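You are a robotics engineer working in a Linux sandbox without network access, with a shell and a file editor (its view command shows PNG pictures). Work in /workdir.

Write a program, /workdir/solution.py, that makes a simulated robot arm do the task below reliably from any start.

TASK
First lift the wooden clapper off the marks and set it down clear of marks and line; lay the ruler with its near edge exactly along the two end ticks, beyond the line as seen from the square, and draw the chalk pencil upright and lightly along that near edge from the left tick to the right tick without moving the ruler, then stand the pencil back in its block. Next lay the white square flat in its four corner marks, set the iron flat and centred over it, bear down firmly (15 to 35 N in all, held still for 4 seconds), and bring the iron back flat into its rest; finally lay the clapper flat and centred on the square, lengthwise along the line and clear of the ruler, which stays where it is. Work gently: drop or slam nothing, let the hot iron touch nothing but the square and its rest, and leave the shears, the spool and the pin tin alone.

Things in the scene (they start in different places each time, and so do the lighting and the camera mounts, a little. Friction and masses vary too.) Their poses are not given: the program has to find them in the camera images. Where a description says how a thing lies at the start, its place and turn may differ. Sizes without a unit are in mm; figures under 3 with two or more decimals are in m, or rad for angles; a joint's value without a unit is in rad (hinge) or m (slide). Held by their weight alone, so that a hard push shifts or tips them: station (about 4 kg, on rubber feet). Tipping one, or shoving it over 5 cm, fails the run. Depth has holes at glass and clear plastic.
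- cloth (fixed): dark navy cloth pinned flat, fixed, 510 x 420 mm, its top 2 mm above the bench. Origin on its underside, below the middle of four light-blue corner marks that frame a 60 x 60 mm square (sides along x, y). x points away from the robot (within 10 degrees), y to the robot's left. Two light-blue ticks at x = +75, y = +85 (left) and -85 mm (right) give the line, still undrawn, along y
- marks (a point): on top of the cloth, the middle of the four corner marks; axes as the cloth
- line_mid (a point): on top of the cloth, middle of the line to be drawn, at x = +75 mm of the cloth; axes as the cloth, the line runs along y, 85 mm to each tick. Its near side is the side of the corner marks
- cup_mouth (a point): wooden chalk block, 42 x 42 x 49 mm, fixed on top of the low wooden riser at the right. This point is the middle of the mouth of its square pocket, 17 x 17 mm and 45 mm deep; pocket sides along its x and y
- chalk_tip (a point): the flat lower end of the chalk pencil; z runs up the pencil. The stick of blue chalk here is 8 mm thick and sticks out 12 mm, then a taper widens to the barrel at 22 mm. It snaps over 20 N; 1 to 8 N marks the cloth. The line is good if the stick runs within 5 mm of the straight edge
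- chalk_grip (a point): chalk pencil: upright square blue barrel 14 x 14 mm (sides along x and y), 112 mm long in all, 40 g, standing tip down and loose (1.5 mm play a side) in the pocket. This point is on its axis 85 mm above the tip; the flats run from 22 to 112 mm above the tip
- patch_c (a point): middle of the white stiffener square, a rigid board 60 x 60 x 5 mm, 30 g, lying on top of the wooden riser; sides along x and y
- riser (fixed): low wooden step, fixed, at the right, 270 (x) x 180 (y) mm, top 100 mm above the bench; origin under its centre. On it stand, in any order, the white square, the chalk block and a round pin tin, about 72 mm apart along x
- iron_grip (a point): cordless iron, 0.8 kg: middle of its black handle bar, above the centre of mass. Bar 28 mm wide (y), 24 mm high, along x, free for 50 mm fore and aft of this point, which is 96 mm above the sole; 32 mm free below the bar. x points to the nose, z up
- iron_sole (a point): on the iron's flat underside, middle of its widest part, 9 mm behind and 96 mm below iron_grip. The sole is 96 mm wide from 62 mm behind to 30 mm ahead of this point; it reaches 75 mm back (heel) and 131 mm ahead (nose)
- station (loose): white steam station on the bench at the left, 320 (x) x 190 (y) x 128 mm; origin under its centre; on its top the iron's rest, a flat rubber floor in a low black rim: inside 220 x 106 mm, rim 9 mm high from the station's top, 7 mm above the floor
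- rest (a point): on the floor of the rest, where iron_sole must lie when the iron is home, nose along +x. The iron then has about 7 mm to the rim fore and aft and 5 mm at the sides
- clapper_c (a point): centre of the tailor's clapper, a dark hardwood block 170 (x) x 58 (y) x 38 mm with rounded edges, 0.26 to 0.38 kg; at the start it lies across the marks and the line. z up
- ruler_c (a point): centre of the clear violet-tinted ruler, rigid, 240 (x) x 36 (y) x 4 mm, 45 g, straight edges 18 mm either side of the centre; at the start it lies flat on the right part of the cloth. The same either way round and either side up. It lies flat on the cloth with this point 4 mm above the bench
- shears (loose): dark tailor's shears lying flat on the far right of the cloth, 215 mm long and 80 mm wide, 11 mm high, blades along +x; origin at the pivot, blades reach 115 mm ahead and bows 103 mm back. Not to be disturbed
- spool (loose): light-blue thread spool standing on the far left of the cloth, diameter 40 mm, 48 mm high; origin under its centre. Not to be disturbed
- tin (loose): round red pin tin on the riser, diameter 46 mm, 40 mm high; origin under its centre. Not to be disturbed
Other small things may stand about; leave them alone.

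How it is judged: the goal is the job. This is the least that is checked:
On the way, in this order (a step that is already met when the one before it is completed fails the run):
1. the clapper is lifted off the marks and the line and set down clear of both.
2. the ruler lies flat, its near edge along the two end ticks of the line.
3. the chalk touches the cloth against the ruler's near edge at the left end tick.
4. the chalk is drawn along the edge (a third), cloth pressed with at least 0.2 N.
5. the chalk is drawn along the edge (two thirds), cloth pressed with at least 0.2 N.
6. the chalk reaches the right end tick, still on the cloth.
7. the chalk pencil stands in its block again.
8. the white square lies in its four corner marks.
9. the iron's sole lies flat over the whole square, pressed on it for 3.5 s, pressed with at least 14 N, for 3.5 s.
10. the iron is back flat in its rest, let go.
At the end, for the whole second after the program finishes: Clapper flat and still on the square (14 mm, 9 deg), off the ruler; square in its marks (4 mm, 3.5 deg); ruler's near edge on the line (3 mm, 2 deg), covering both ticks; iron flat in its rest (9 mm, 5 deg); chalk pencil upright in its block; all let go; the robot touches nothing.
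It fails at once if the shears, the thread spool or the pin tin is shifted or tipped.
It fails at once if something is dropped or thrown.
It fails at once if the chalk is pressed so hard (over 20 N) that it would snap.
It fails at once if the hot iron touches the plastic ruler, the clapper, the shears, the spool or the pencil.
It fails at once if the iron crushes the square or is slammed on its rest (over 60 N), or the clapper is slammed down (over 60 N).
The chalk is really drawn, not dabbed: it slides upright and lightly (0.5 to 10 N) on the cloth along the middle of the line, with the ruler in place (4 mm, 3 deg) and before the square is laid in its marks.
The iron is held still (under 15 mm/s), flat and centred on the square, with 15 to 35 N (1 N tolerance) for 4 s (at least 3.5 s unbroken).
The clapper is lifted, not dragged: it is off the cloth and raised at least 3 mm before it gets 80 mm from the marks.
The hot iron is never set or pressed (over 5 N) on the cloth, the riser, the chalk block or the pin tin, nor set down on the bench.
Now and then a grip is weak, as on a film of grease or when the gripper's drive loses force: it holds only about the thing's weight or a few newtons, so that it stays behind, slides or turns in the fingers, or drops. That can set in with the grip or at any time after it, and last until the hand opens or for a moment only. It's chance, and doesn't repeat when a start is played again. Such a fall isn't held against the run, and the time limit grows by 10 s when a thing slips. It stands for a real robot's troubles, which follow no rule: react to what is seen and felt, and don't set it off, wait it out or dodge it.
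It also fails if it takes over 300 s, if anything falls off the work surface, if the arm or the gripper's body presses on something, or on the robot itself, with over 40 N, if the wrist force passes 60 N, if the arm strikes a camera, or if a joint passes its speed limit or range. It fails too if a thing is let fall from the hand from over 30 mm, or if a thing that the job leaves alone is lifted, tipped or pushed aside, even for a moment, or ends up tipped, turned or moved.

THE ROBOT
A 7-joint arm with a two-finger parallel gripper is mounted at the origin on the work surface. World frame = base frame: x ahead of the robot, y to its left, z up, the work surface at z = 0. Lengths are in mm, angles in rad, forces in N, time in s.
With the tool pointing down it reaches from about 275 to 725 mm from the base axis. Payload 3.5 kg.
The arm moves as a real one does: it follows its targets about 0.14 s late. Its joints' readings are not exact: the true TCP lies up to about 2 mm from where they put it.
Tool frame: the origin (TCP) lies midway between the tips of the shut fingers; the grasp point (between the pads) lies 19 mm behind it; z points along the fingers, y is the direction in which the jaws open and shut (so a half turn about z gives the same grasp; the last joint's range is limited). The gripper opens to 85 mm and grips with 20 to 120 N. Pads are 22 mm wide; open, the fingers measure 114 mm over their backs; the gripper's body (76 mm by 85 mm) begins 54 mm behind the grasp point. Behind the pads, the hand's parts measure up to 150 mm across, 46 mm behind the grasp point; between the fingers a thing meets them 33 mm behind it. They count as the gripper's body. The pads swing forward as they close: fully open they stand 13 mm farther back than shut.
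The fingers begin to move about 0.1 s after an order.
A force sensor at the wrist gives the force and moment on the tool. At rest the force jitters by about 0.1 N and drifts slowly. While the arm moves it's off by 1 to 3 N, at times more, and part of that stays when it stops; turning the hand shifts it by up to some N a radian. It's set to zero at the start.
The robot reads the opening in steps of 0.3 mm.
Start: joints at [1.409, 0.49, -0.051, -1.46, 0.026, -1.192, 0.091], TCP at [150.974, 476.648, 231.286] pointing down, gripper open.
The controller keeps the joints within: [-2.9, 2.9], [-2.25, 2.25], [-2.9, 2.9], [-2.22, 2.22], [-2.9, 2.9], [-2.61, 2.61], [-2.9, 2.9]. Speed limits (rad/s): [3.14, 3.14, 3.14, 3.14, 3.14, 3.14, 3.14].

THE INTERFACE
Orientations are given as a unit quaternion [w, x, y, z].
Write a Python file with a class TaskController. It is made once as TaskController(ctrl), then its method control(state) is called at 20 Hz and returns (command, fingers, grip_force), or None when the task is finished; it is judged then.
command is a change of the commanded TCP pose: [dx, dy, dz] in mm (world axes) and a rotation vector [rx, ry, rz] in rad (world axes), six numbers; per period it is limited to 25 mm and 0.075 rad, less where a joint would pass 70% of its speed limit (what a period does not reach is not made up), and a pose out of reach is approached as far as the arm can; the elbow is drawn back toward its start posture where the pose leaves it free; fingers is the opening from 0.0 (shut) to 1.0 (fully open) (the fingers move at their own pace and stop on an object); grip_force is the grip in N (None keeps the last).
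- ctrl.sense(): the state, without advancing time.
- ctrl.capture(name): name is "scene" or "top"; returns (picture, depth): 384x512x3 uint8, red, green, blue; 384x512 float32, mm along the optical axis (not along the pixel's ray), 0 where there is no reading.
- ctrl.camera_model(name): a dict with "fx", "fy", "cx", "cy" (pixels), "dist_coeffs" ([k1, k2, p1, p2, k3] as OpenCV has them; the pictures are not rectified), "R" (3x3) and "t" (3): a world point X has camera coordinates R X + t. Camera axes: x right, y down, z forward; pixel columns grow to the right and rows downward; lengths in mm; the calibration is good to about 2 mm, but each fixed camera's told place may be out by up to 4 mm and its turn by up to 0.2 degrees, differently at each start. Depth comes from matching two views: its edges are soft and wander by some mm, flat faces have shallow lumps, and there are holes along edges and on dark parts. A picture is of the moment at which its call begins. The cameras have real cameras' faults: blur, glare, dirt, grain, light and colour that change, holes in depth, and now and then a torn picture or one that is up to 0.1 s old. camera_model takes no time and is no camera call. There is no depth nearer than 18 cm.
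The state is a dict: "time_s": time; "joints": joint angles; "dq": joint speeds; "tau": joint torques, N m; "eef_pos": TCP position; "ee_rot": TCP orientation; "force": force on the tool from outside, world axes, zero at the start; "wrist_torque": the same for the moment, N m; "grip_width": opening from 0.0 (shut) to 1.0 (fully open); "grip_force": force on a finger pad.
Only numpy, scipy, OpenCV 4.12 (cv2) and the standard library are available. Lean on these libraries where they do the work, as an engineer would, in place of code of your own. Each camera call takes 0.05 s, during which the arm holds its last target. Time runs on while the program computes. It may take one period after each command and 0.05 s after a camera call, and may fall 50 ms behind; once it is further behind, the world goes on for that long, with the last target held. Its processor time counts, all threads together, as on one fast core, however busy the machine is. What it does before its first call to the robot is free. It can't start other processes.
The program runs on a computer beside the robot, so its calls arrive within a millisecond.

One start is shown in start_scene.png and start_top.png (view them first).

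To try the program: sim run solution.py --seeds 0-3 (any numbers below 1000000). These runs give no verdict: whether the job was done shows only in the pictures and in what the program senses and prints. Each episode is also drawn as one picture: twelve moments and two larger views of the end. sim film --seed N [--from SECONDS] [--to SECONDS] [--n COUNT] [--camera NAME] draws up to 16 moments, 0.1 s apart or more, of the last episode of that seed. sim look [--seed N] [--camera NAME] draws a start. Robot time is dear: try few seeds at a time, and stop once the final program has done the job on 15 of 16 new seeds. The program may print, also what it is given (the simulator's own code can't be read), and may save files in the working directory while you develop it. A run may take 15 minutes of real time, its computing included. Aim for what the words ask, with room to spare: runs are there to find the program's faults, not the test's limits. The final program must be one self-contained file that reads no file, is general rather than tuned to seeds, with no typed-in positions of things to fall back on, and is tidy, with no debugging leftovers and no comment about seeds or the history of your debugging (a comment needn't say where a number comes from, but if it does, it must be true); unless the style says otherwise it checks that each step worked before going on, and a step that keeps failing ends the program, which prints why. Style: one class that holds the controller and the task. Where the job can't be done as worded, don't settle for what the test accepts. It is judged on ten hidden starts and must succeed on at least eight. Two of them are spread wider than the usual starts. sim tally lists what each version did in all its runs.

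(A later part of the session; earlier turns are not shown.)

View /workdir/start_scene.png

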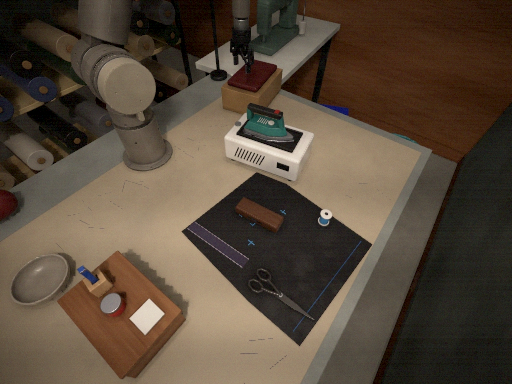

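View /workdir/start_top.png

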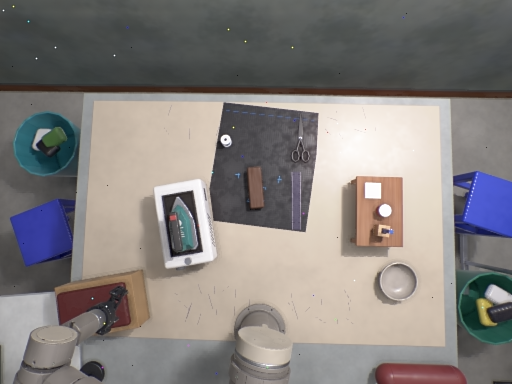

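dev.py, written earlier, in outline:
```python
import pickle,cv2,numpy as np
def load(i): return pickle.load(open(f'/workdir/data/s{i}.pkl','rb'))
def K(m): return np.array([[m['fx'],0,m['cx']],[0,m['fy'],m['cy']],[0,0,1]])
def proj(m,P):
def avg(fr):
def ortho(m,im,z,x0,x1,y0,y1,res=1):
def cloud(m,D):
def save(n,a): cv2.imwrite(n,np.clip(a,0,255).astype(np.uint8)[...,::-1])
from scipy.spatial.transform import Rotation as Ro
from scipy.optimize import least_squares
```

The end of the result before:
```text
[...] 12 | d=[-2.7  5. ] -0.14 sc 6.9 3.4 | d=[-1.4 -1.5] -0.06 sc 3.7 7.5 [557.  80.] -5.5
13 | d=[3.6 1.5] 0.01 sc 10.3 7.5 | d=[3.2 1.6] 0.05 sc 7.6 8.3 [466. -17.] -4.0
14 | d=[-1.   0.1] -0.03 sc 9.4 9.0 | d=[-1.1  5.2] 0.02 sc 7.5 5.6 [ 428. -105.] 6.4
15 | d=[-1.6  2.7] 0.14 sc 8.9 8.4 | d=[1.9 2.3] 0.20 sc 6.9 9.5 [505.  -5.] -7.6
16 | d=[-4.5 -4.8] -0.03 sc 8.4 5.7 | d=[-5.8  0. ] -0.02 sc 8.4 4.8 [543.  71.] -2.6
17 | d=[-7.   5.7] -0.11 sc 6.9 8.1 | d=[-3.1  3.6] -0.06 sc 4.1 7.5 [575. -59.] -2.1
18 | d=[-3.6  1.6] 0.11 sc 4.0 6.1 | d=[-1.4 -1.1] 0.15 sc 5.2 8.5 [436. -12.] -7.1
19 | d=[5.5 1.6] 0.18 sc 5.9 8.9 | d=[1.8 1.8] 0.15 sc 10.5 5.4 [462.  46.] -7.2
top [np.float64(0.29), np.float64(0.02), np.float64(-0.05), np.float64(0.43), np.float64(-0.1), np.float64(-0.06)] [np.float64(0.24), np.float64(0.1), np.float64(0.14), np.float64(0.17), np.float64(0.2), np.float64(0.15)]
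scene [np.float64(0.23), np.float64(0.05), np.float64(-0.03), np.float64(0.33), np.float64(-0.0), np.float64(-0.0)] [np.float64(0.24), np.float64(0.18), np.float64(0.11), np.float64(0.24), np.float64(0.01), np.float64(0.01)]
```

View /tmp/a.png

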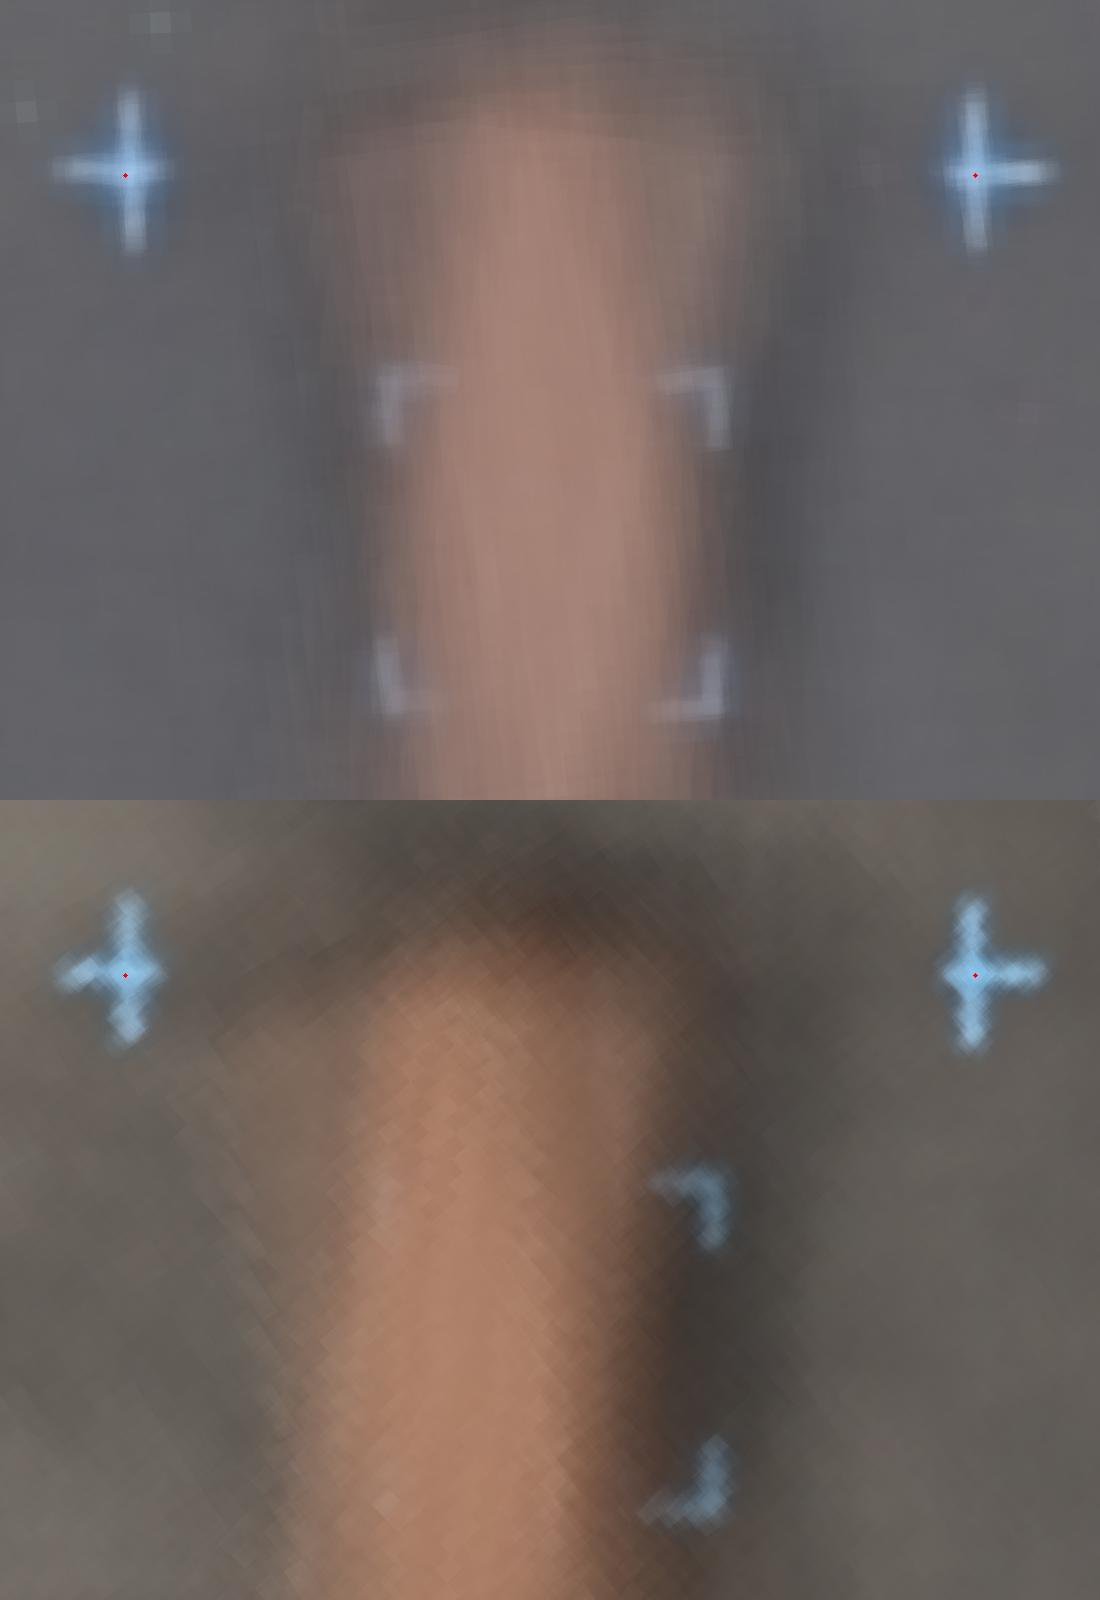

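```bash
cd /workdir; cat > /tmp/a.py <<'E'
import sys; sys.path.insert(0,'/workdir')
from dev import *
rows=[]
for n,z,dep in (('top',238,0),('top',238,1),('top',137,0),('scene',238,0)):
    r=[]
    for i in (0,3,6,9,11,12):
      d=load(i); im,D=avg(d[n]); m=level(d[n+'_m'],D); P=cloud(level(d['top_m'],avg(d['top'])[1]),avg(d['top'])[1])
      k=(np.abs(P[...,2]-236)<10)&(P[...,1]>150)&(P[...,0]>250)&(P[...,0]<680); c=np.median(P[k],0)
      if dep:
        im=cv2.applyColorMap(np.nan_to_num(np.clip((P[...,2]-120)*2,0,255)).astype(np.uint8),cv2.COLORMAP_TURBO)[...,::-1].astype(np.float32); print(c)
      r.append(ortho(m,im,z,c[0]-130,c[0]+200,c[1]-120,c[1]+120,.75)[:438,:318])
    rows.append(np.hstack(r))
save('/tmp/a.png',np.vstack(rows))
E
python3 /tmp/a.py
```

View /tmp/a.png

```text
[414.44172237 418.05021371 236.03781502]
[347.47167426 295.33644057 235.93437914]
[398.06901589 460.7014549  236.8024519 ]
[332.98821396 304.92630561 236.06378078]
[475.23075598 397.83749142 237.22597607]
[522.96429662 456.70188092 235.77875948]
```

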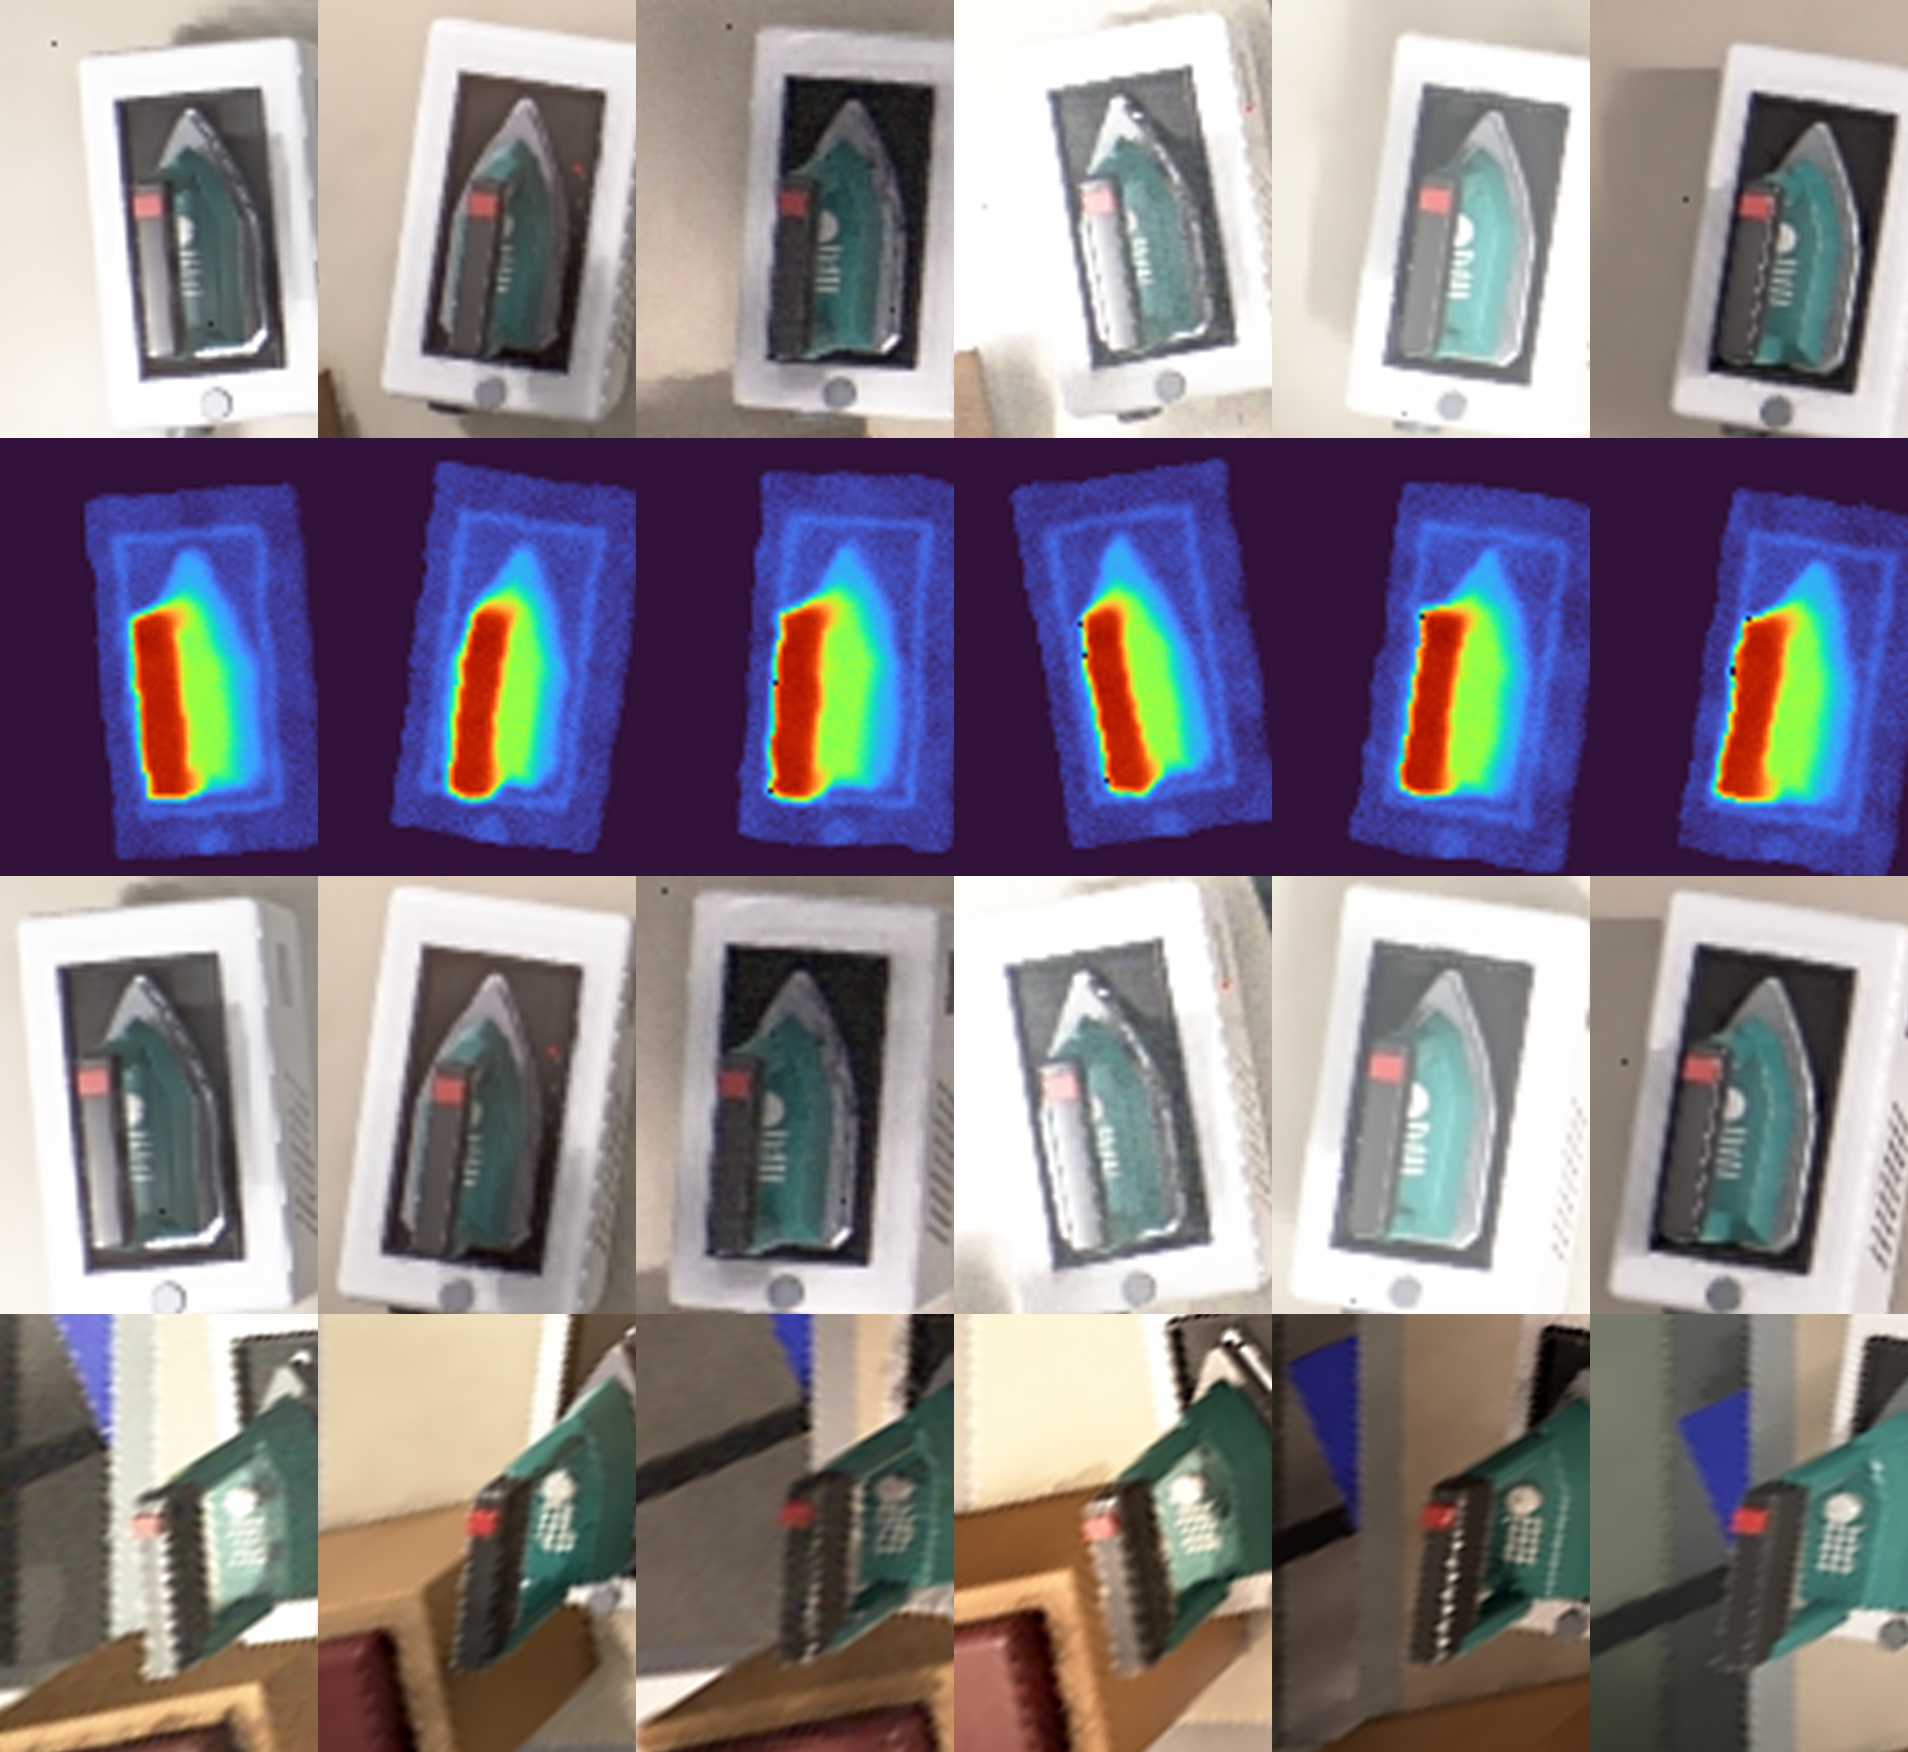

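```bash
cd /workdir; cat > p_head.py <<'E'
"""Mark a line along a ruler, then press a stiffener square with an iron and a clapper.

Poses on the bench are arrays (x, y, yaw) in mm and rad. Things are found by fitting their
known outlines to the pictures and depth of both cameras; heights are found by touch. The task
is a generator that yields one command per control period.
"""
from collections import deque
from types import SimpleNamespace

import cv2
import numpy as np
from scipy.ndimage import gaussian_filter1d, map_coordinates
from scipy.optimize import least_squares
from scipy.spatial.transform import Rotation

cv2.setNumThreads(1)

DT = 0.05
DEG = np.pi / 180

# Outline of the cloth panel in its own frame (origin at the marks), counter-clockwise.
CLOTH = np.array([(381.3, 188.9), (2.3, 198.6), (-127.6, 165.4),
                  (-128.5, -218.5), (203.1, -229.2), (380.6, -220.4)])
CLOTH_Z, RISER_Z, REST_Z = 2.0, 100.0, 130.0
LINE_X, TICK_Y = 75.0, 85.0
BENCH = (120, 980, -760, 760)          # x and y limits of the part of the bench that is searched


def rot(angle):
    c, s = np.cos(angle), np.sin(angle)
    return np.array([[c, -s], [s, c]])


def wrap(angle, period=2 * np.pi):
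    return (angle + period / 2) % period - period / 2


def to_world(pose, points):
    return np.asarray(points, float) @ rot(pose[2]).T + pose[:2]


def to_local(pose, points):
    return (np.asarray(points, float) - pose[:2]) @ rot(pose[2])


def offset(pose, x, y, turn=0.0):
    return np.r_[to_world(pose, (x, y)), pose[2] + turn]


def box(length, width):
    return np.array([(1, 1), (-1, 1), (-1, -1), (1, -1)]) * (length / 2, width / 2)


def around(pose, radius):
    return pose[0] - radius, pose[0] + radius, pose[1] - radius, pose[1] + radius


class Failure(Exception):
    """The job cannot go on."""


class Slip(Failure):
    """One attempt at a step went wrong; the step may be tried again."""


class TaskController:
E
cat > p_see.py <<'E'
    # ------------------------------------------------------------------ cameras

    def _open_camera(self, name):
        model = self.ctrl.camera_model(name)
        K = np.array([[model["fx"], 0, model["cx"]], [0, model["fy"], model["cy"]], [0, 0, 1.0]])
        dist, R = np.asarray(model["dist_coeffs"], float), np.asarray(model["R"], float)
        pixels = np.dstack(np.meshgrid(np.arange(512.0), np.arange(384.0))).reshape(-1, 1, 2)
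        rays = cv2.undistortPoints(pixels, K, dist).reshape(384, 512, 2)
        return SimpleNamespace(name=name, K=K, dist=dist, R=R, centre=-R.T @ model["t"],
                               rays=np.dstack([rays, np.ones((384, 512))]), depth_scale=1.0)

    def _snap(self, count=5):
        """Take a burst with each camera; the median rejects grain and torn pictures."""
        for cam in self.cams:
            pictures, depths = zip(*(self.ctrl.capture(cam.name) for _ in range(count)))
            cam.rgb = np.sort(pictures, axis=0)[1:-1].mean(axis=0, dtype=np.float32)
            cam.grey = cam.rgb.mean(axis=2)
            depths = np.array(depths)
            readings = (depths > 0).sum(axis=0)
            cam.holes = (1 - readings / count).astype(np.float32)
            cam.depth = depths.sum(axis=0) / np.maximum(readings, 1)
            self._lift_depth(cam)

    @staticmethod
    def _lift_depth(cam):
        cam.points = (cam.rays * (cam.depth * cam.depth_scale)[..., None]) @ cam.R + cam.centre
        cam.height = np.where(cam.depth > 0, cam.points[..., 2], 0).astype(np.float32)

    @staticmethod
    def _project(cam, xy, z):
        points = np.insert(np.reshape(xy, (-1, 2)), 2, z, axis=1)
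        uv = cv2.projectPoints((points - cam.centre) @ cam.R.T, np.zeros(3), np.zeros(3),
                               cam.K, cam.dist)[0]
        return uv.reshape(np.shape(xy))

    def _sample(self, cam, images, xy, z):
        uv = self._project(cam, xy, z)
        return [map_coordinates(image, [uv[..., 1], uv[..., 0]], order=1, mode="nearest")
                for image in images]

    @staticmethod
    def _rectify(cam, image, z, region, cell):
        """Resample a picture on the level plane z; columns run along x and rows along y."""
        x0, x1, y0, y1 = region
        to_camera = cam.R @ np.column_stack([(cell, 0, 0), (0, cell, 0), (x0, y0, z) - cam.centre])
        size = int((x1 - x0) / cell), int((y1 - y0) / cell)
        maps = cv2.initUndistortRectifyMap(cam.K, cam.dist, np.linalg.inv(to_camera), np.eye(3),
                                           size, cv2.CV_32FC1)
        return cv2.remap(image.astype(np.float32), *maps, cv2.INTER_LINEAR,
                         borderMode=cv2.BORDER_REPLICATE)

    def _plan_view(self, feature, z, region, cell):
        return np.mean([self._rectify(cam, feature(cam), z, region, cell) for cam in self.cams], 0)

    @staticmethod
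    def _level(z, band):
        """Feature that is 1 where the depth shows a surface at height z."""
        return lambda cam: np.clip(2 - 2 * np.abs(cam.height - z) / band, 0, 1)

    # ------------------------------------------------------------------ outline fitting

    @staticmethod
    def _stencil(outline, yaw, cell, margin=0.0):
        half = int((np.linalg.norm(outline, axis=1).max() + margin) / cell) + 2
        mask = np.zeros((2 * half + 1, 2 * half + 1), np.uint8)
        corners = np.round((outline @ rot(yaw).T / cell + half) * 16).astype(np.int32)
        cv2.fillPoly(mask, [corners], 1, shift=4)
        return cv2.distanceTransform(1 - mask, cv2.DIST_L2, 3) * cell

    def _search(self, feature, outline, z, region, yaws, cell=4.0, border=12.0):
        """The pose at which the feature is highest inside the outline against just outside."""
        view = self._plan_view(feature, z, region, cell)
        best_score, best = -np.inf, None
        for yaw in yaws:
            outside = self._stencil(outline, yaw, cell, border)
            inner, ring = outside == 0, (outside > 0) & (outside <= border)
            kernel = (inner / inner.sum() - ring / ring.sum()).astype(np.float32)
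            scores = cv2.filter2D(view, -1, kernel, borderType=cv2.BORDER_REPLICATE)
            _, score, _, (col, row) = cv2.minMaxLoc(scores)
            if score > best_score:
                best_score = score
                best = np.array([region[0] + col * cell, region[2] + row * cell, yaw])
        return best, best_score

    @staticmethod
    def _outline_samples(outline, sides=None):
        points, normals = [], []
        for side in sides or range(len(outline)):
            start, end = outline[side], outline[(side + 1) % len(outline)]
            length = np.linalg.norm(end - start)
            along = (end - start) / length
            steps = np.linspace(6, length - 6, int(length / 3))
            points.append(start + steps[:, None] * along)
            normals.append(np.tile((along[1], -along[0]), (len(steps), 1)))
        return np.vstack(points), np.vstack(normals)

    def _edges(self, cam, image, pose, points, normals, z, span, ridge=False):
        """Where the image falls outward (or peaks, for a ridge) near the model's points.

        Returns the places found and which of them are distinct and not hidden by something higher.
        """
        steps = np.arange(-span - 4, span + 4.1, 1.0)
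        base, outward = to_world(pose, points), normals @ rot(pose[2]).T
        profile, height = self._sample(cam, (image, cam.height),
                                       base[:, None] + steps[:, None] * outward[:, None], z)
        response = -gaussian_filter1d(profile, 2.0, axis=1, order=2 if ridge else 1,
                                      mode="nearest")[:, 4:-4]
        peak = response.argmax(axis=1)
        inner = np.clip(peak, 1, response.shape[1] - 2)
        low, mid, high = (response[np.arange(len(peak)), inner + k] for k in (-1, 0, 1))
        shift = inner - span + (high - low) / np.maximum(4 * mid - 2 * low - 2 * high, 1e-9)
        good = (peak == inner) & (height.max(axis=1) < z + 12)
        good &= mid > max(0.3 * np.median(mid[good]), 1e-3) if good.any() else False
        return base + shift[:, None] * outward, good

    def _refine(self, feature, outline, z, pose, spans=(9, 5), sides=None, ridge=False):
        """Fit an outline to the edges seen by both cameras; also returns the share that fit."""
        points, normals = self._outline_samples(outline, sides)
        images = [feature(cam) for cam in self.cams]
        for span in spans:
            found = [self._edges(cam, image, pose, points, normals, z, span, ridge)
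                     for cam, image in zip(self.cams, images)]

            def misfit(p):
                gaps = [((to_local(p, seen) - points) * normals).sum(axis=1)[good] - swell
                        for (seen, good), swell in zip(found, p[3:])]
                return np.concatenate(gaps + [p[3:], 0.05 * (p[:2] - pose[:2])])

            fit = least_squares(misfit, np.r_[pose, 0, 0], loss="cauchy", f_scale=2.0,
                                x_scale=[1, 1, 0.01, 1, 1], xtol=1e-5, ftol=1e-5)
            pose = fit.x[:3]
        return pose, np.sum(np.abs(fit.fun[:-4]) < 3) / (2 * len(points))

    def _register(self):
        """Find the cloth, and correct both cameras so that they agree on it and on the bench."""
        def darkness(cam):
            return -np.log(cam.grey + 20)

        pose, _ = self._search(darkness, CLOTH, CLOTH_Z, (150, 1050, -500, 500),
                               np.arange(-20, 21, 2.5) * DEG, cell=6.0, border=24.0)
        points, normals = self._outline_samples(CLOTH)
        pose, _ = self._refine(lambda cam: -cam.grey, CLOTH, CLOTH_Z, pose, spans=(20, 12))
        edge_rays, bench_rays = [], []
        for cam in self.cams:
            seen, good = self._edges(cam, -cam.grey, pose, points, normals, CLOTH_Z, 10)
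            edge_rays.append(((np.insert(seen, 2, CLOTH_Z, axis=1) - cam.centre)[good], good))
            cloud = cam.points[::6, ::6].reshape(-1, 3)
            local = to_local(pose, cloud[:, :2])
            on_cloth = np.all((local > CLOTH.min(0) - 10) & (local < CLOTH.max(0) + 10), axis=1)
            bare = (np.abs(cloud[:, 2]) < 12) & ~on_cloth & self._within(cloud, BENCH)
            bench_rays.append(cloud[bare] - cam.centre)

        # Per camera: turn, shift, depth scale, and the swell of edges by blur and glare.
        spread = np.r_[[0.1 * DEG] * 3, [2.2] * 3, 0.003, 0.7]

        def misfit(p):
            gaps = []
            for cam, q, (rays, good), bench in zip(self.cams, p[3:].reshape(2, 8) * spread,
                                                   edge_rays, bench_rays):
                turn, centre = Rotation.from_rotvec(q[:3]).as_matrix(), cam.centre + q[3:6]
                rays = rays @ turn.T
                seen = centre[:2] + rays[:, :2] * ((CLOTH_Z - centre[2]) / rays[:, 2:])
                gap = ((to_local(p, seen) - points[good]) * normals[good]).sum(axis=1) - q[7]
                gaps += [gap / 2.5, (centre[2] + (1 + q[6]) * bench @ turn[2]) / 4.0]
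            soft = np.concatenate(gaps)
            return np.r_[np.sign(soft) * np.sqrt(np.log1p(soft ** 2)), p[3:]]

        fit = least_squares(misfit, np.r_[pose, np.zeros(16)], method="lm",
                            x_scale=np.r_[1, 1, 0.005, np.ones(16)], xtol=1e-6, ftol=1e-6)
        for cam, q in zip(self.cams, fit.x[3:].reshape(2, 8) * spread):
            cam.R = cam.R @ Rotation.from_rotvec(q[:3]).as_matrix().T
            cam.centre = cam.centre + q[3:6]
            cam.depth_scale *= 1 + q[6]
            self._lift_depth(cam)
        self.cloth, share = self._refine(lambda cam: -cam.grey, CLOTH, CLOTH_Z, fit.x[:3], (5,))
        self._report("cloth", self.cloth, share)
        if share < 0.5 or not self._ticks_seen():
            raise Slip("the cloth and its ticks were not found")

    @staticmethod
    def _within(points, region):
        x, y = points[..., 0], points[..., 1]
        return (x > region[0]) & (x < region[1]) & (y > region[2]) & (y < region[3])

    def _ticks_seen(self):
        """Whether each end tick is bluer than the cloth about it, where the outline puts it."""
        for side in (TICK_Y, -TICK_Y):
            view = self._plan_view(lambda cam: cam.rgb[..., 2] - cam.rgb[..., 0], CLOTH_Z,
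                                   around(to_world(self.cloth, (LINE_X, side)), 20), 2.0)
            if view[8:13, 8:13].mean() < np.median(view) + 4:
                return False
        return True

    # ------------------------------------------------------------------ finding things

    def _report(self, name, pose, *scores):
        print(f"[{self.ctrl.sense()['time_s']:5.1f}] {name} at {pose[0]:.1f}, {pose[1]:.1f}, "
              f"{pose[2] / DEG:.1f} deg", *(f"{score:.2f}" for score in scores))

    def _find_solid(self, name, outline, z, band, region, yaws, least=0.5):
        """A thing's flat top at height z, from depth alone."""
        pose, score = self._search(self._level(z, band), outline, z, region, yaws)
        if score < least:
            raise Slip(f"the {name} was not found")
        pose, share = self._refine(self._level(z, band), outline, z, pose)
        self._report(name, pose, score, share)
        return pose

    def _find_clapper(self, region=BENCH):
        return self._find_solid("clapper", box(168, 56), 41, 14, region,
                                np.arange(-90, 90, 6) * DEG)

    def _find_riser(self):
        return self._find_solid("riser", box(270, 180), RISER_Z, 14, (120, 900, -760, 0),
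                                np.arange(-30, 31, 4) * DEG)

    def _find_rest(self):
        """The rest point: the station is found by depth, then the black rim on its white top."""
        def raised(cam):
            return cam.height > REST_Z - 15

        def dark_top(cam):
            return np.where(raised(cam), 255 - cam.grey, 0)

        station, score = self._search(raised, box(320, 190), REST_Z, (150, 900, 100, 760),
                                      np.arange(-40, 41, 4) * DEG, cell=5.0)
        outline = box(230, 116)
        rim, _ = self._search(dark_top, outline, REST_Z + 5, around(station, 220),
                              station[2] + np.arange(-4, 5, 2) * DEG, cell=3.0)
        rim, share = self._refine(lambda cam: -cam.grey, outline, REST_Z + 5, rim)
        rest = offset(rim, -28, 0)
        self._report("rest", rest, score, share)
        if score < 0.5 or share < 0.3:
            raise Slip("the iron's rest was not found")
        return rest

    def _find_iron(self, floor, region):
        """The iron's grip point, when it stands flat on a floor of the given height."""
        pose = self._find_solid("iron", box(134, 28), floor + 108, 16, region,
                                np.arange(-90, 90, 5) * DEG, least=0.45)
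        ahead, behind = (self._sample(self.cams[0], [self.cams[0].height],
                                      to_world(pose, [(x, 0)]), floor + 25)[0] for x in (95, -95))
        return pose if ahead > behind else offset(pose, 0, 0, np.pi)

    def _find_ruler(self, region=BENCH):
        """The clear ruler leaves a hole in the depth, and its long edges show as bright lines."""
        pose, score = self._search(lambda cam: cam.holes, box(240, 36), 5.0, region,
                                   np.arange(-90, 90, 4) * DEG)
        pose, _ = self._refine(lambda cam: cam.holes, box(240, 36), 5.0, pose)
        pose, share = self._refine(lambda cam: cam.grey, box(230, 34), 5.0, pose, spans=(6, 4),
                                   sides=(0, 2), ridge=True)
        self._report("ruler", pose, score, share)
        if score < 0.4 or share < 0.3:
            raise Slip("the ruler was not found")
        return pose

    def _find_square(self, floor, region):
        z = floor + 5

        def whiteness(cam):
            return cam.rgb.min(axis=2)

        def white_and_level(cam):
            return np.where(np.abs(cam.height - z) < 12, whiteness(cam), 0.5 * whiteness(cam))

        pose, score = self._search(white_and_level, box(60, 60), z, region,
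                                   np.arange(-45, 45, 7.5) * DEG, cell=2.5, border=8.0)
        pose, share = self._refine(whiteness, box(60, 60), z, pose, spans=(7, 4, 4))
        self._report("square", pose, score, share)
        if score < 15 or share < 0.5:
            raise Slip("the square was not found")
        return pose

    @staticmethod
    def _blueness(cam):
        return np.maximum(cam.rgb[..., 2] - cam.rgb[..., :2].max(axis=2), 0)

    def _find_pencil(self):
        """The upright pencil: each camera's bearing to the blue barrel gives one upright plane."""
        cloud = np.vstack([cam.points[(cam.height > RISER_Z + 70) & (cam.height < RISER_Z + 130)]
                           for cam in self.cams])[:, :2]
        cloud = cloud[np.all(np.abs(to_local(self.riser, cloud)) < (135, 90), axis=1)]
        if len(cloud) < 15:
            raise Slip("the pencil was not found upright on the riser")
        axis = np.median(cloud, axis=0)
        across = np.arange(-16, 16.1, 1.0)
        for _ in range(3):
            normals, distances = [], []
            for cam in self.cams:
                bearing = axis - cam.centre[:2]
                normal = rot(np.pi / 2) @ bearing / np.linalg.norm(bearing)
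                blue = self._blueness(cam)
                profile = np.mean([self._sample(cam, [blue], axis + across[:, None] * normal, z)[0]
                                   for z in RISER_Z + np.arange(65, 117, 5)], axis=0)
                weight = np.clip(profile - 0.25 * profile.max(), 0, 0.5 * profile.max())
                if profile.max() < 5:
                    raise Slip("the blue barrel of the pencil was not seen")
                normals.append(normal)
                distances.append(normal @ axis + np.average(across, weights=weight))
            axis = np.linalg.solve(normals, distances)
        pose = np.r_[axis, self.riser[2]]
        self._report("pencil", pose)
        return pose

E
cat > off.py <<'E'
import sys,time; from dev import *
def build():
    ns={}; exec(open('p_head.py').read()+open('p_see.py').read(),ns); return ns
ns=build(); globals().update({k:v for k,v in ns.items() if not k.startswith('__')})
class Fake:
    def __init__(s,d): s.d=d; s.k={'top':0,'scene':0}
    def camera_model(s,n): return s.d[n+'_m']
    def capture(s,n): s.k[n]+=1; return s.d[n][s.k[n]%len(s.d[n])]
    def sense(s): return {'time_s':time.process_time()-s.t0}
def make(i):
    c=TaskController(); c.ctrl=Fake(load(i)); c.ctrl.t0=time.process_time()
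    c.cams=[c._open_camera(n) for n in ('top','scene')]; c._snap(); c._register(); return c
if __name__=='__main__':
  ims=[]
  for i in range(20):
    print('---',i); c=make(i)
    cl=c._find_clapper(); c.riser=c._find_riser(); rest=c._find_rest(); ir=c._find_iron(130,around(rest,180)); ru=c._find_ruler(); sq=c._find_square(100,around(c.riser,150)); pe=c._find_pencil()
    print('IRON rel',to_local(rest,ir[:2]).round(1),round(wrap(ir[2]-rest[2])/DEG,1),'PENC',to_local(c.riser,pe[:2]).round(1),'SQ',to_local(c.riser,sq[:2]).round(1))
    cam=c.cams[0]; a=cv2.resize(cam.rgb,None,fx=2,fy=2,interpolation=cv2.INTER_CUBIC)
    for p,o,z in ((c.cloth,CLOTH,2),(cl,box(170,58),40),(c.riser,box(270,180),100),(offset(rest,28,0),box(230,116),135),(ir,box(134,28),238),(ru,box(240,36),5),(sq,box(60,60),105),(pe,box(14,14),216)):
        cv2.polylines(a,[((c._project(cam,to_world(p,o),z)*2+.5)*16).astype(np.int32)],True,(0,255,0),1,8,4)
    ims.append(a[200:600,180:850])
  save('/tmp/a.png',np.vstack([np.hstack(ims[r*3:r*3+3]) for r in range(5)]))
E
OMP_NUM_THREADS=1 python3 off.py > /tmp/o; head -20 /tmp/o; for k in cloth clapper riser rest 'iron at' ruler square; do echo $k; grep "$k" /tmp/o | sed 's/.*deg//' | tr '\n' '|'; echo; done; grep IRON /tmp/o
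```

View /tmp/a.png

```text
--- 0
[  0.2] cloth at 422.5, -124.1, -8.3 deg 0.99
[  0.3] clapper at 452.2, -129.2, -12.1 deg 0.84 0.74
[  0.4] riser at 447.3, -485.5, -5.8 deg 0.80 0.79
[  0.4] rest at 408.4, 421.9, 5.1 deg 0.79 0.42
[  0.4] iron at 413.2, 418.3, 5.4 deg 0.70 0.68
[  0.6] ruler at 390.6, -288.3, -5.0 deg 0.79 1.00
[  0.7] square at 516.4, -498.2, -9.2 deg 129.51 1.00
[  0.7] pencil at 446.4, -473.9, -5.8 deg
IRON rel [ 4.5 -4. ] 0.3 PENC [-2.1 11.4] SQ [70.  -5.8]
--- 1
[  0.2] cloth at 551.5, -28.4, 7.9 deg 0.92
[  0.3] clapper at 551.9, -34.1, -4.4 deg 0.82 0.76
[  0.4] riser at 552.9, -360.5, 0.5 deg 0.79 0.77
[  0.4] rest at 512.9, 455.3, -1.8 deg 0.80 0.39
[  0.5] iron at 515.7, 445.6, -1.7 deg 0.63 0.43
[  0.6] ruler at 583.8, -189.2, 18.8 deg 0.79 1.00
[  0.7] square at 624.0, -349.0, 7.5 deg 118.31 1.00
[  0.7] pencil at 480.6, -355.3, 0.5 deg
IRON rel [ 3.  -9.6] 0.2 PENC [-72.3   5.8] SQ [71.2 10.9]
cloth
 0.99| 0.92| 0.93| 0.98| 0.99| 0.93| 0.99| 0.98| 0.98| 0.99| 0.93| 0.96| 0.99| 0.99| 0.99| 0.98| 0.93| 0.98| 0.97| 0.98|
clapper
 0.84 0.74| 0.82 0.76| 0.81 0.77| 0.81 0.72| 0.81 0.68| 0.81 0.77| 0.83 0.83| 0.80 0.68| 0.81 0.66| 0.80 0.59| 0.82 0.72| 0.83 0.76| 0.82 0.75| 0.82 0.77| 0.80 0.74| 0.81 0.65| 0.80 0.71| 0.83 0.68| 0.83 0.65| 0.81 0.73|
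riser
 0.80 0.79| 0.79 0.77| 0.79 0.73| 0.76 0.78| 0.78 0.77| 0.78 0.75| 0.79 0.77| 0.80 0.72| 0.78 0.76| 0.79 0.75| 0.80 0.82| 0.77 0.83| 0.78 0.74| 0.80 0.81| 0.79 0.76| 0.79 0.73| 0.79 0.76| 0.79 0.70| 0.80 0.81| 0.78 0.71|
rest
 0.79 0.42| 0.80 0.39| 0.78 0.34| 0.80 0.38| 0.82 0.36| 0.80 0.35| 0.80 0.33| 0.78 0.39| 0.80 0.34| 0.78 0.43| 0.80 0.56| 0.78 0.36| 0.78 0.35| 0.82 0.37| 0.79 0.41| 0.81 0.35| 0.76 0.37| 0.80 0.42| 0.77 0.40| 0.79 0.35|
iron at
 0.70 0.68| 0.63 0.43| 0.67 0.64| 0.66 0.50| 0.73 0.72| 0.68 0.61| 0.67 0.63| 0.66 0.68| 0.68 0.61| 0.66 0.42| 0.71 0.66| 0.71 0.67| 0.68 0.58| 0.67 0.62| 0.68 0.65| 0.61 0.44| 0.64 0.59| 0.68 0.67| 0.63 0.33| 0.65 0.68|
ruler
 0.79 1.00| 0.79 1.00| 0.76 1.00| 0.82 1.00| 0.76 1.00| 0.79 1.00| 0.78 1.00| 0.78 1.00| 0.73 0.99| 0.77 1.00| 0.79 1.00| 0.80 0.99| 0.80 1.00| 0.81 1.00| 0.78 1.00| 0.82 1.00| 0.77 0.99| 0.82 1.00| 0.78 1.00| 0.79 1.00|
square
 129.51 1.00| 118.31 1.00| 123.19 1.00| 108.36 0.88| 98.98 0.95| 114.25 0.86| 114.08 0.97| 109.58 1.00| 84.93 0.86| 115.75 1.00| 105.22 0.89| 86.83 0.99| 116.57 1.00| 117.95 0.90| 126.62 1.00| 107.12 1.00| 109.82 1.00| 93.96 0.88| 77.50 1.00| 111.33 1.00|
IRON rel [ 4.5 -4. ] 0.3 PENC [-2.1 11.4] SQ [70.  -5.8]
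IRON rel [ 3.  -9.6] 0.2 PENC [-72.3   5.8] SQ [71.2 10.9]
IRON rel [ 2.  -0.9] -0.4 PENC [-73.4   7.4] SQ [81.8 -4.5]
IRON rel [ 6.2 -8.8] 0.5 PENC [71.6  4.8] SQ [-3.8  7.1]
IRON rel [ 3.2 -1.4] -0.5 PENC [69.9  7.8] SQ [-83.8  11.9]
IRON rel [2.  0.7] -0.9 PENC [-1.5 -5.4] SQ [-77.  -36.9]
IRON rel [ 2.7 -0.5] -0.1 PENC [68.1 11.2] SQ [-80.5  15.6]
IRON rel [ 1.9 -2.2] 1.9 PENC [-78.4  -4.9] SQ [67.7 47.8]
IRON rel [ 3.  -4.8] -0.8 PENC [71.1  6.3] SQ [-4.3  6.1]
IRON rel [ 4.8 -7.1] -0.9 PENC [-75.4   5.4] SQ [75.3 32.9]
IRON rel [ 2.7 -0.6] 1.7 PENC [-4.2 -7.9] SQ [-81.7  -4. ]
IRON rel [ 2.6 -3.8] 0.6 PENC [ -1.7 -10.3] SQ [-88.5  26. ]
IRON rel [ 1.4 -3.9] -0.8 PENC [-74.   -7.8] SQ [86.1 10.8]
IRON rel [ 2.  -2.3] -1.5 PENC [70.1  0.1] SQ [-77.1   9.4]
IRON rel [ 1.7 -1.4] -1.2 PENC [ 67.8 -10.3] SQ [-85.6  28.7]
IRON rel [  6.1 -11.2] -0.6 PENC [-4.1 -9.2] SQ [82.9 -4.8]
IRON rel [ 1.9 -1.2] 1.1 PENC [-73.4   6.2] SQ [79.   4.8]
IRON rel [2.5 0.2] -1.2 PENC [69.6  0.6] SQ [-3.2 -6.6]
IRON rel [  8.3 -10.3] -0.7 PENC [-75.6   6.8] SQ [82. 15.]
IRON rel [ 3.2 -3. ] 1.6 PENC [-77.7   5.7] SQ [70.3  5.5]
```

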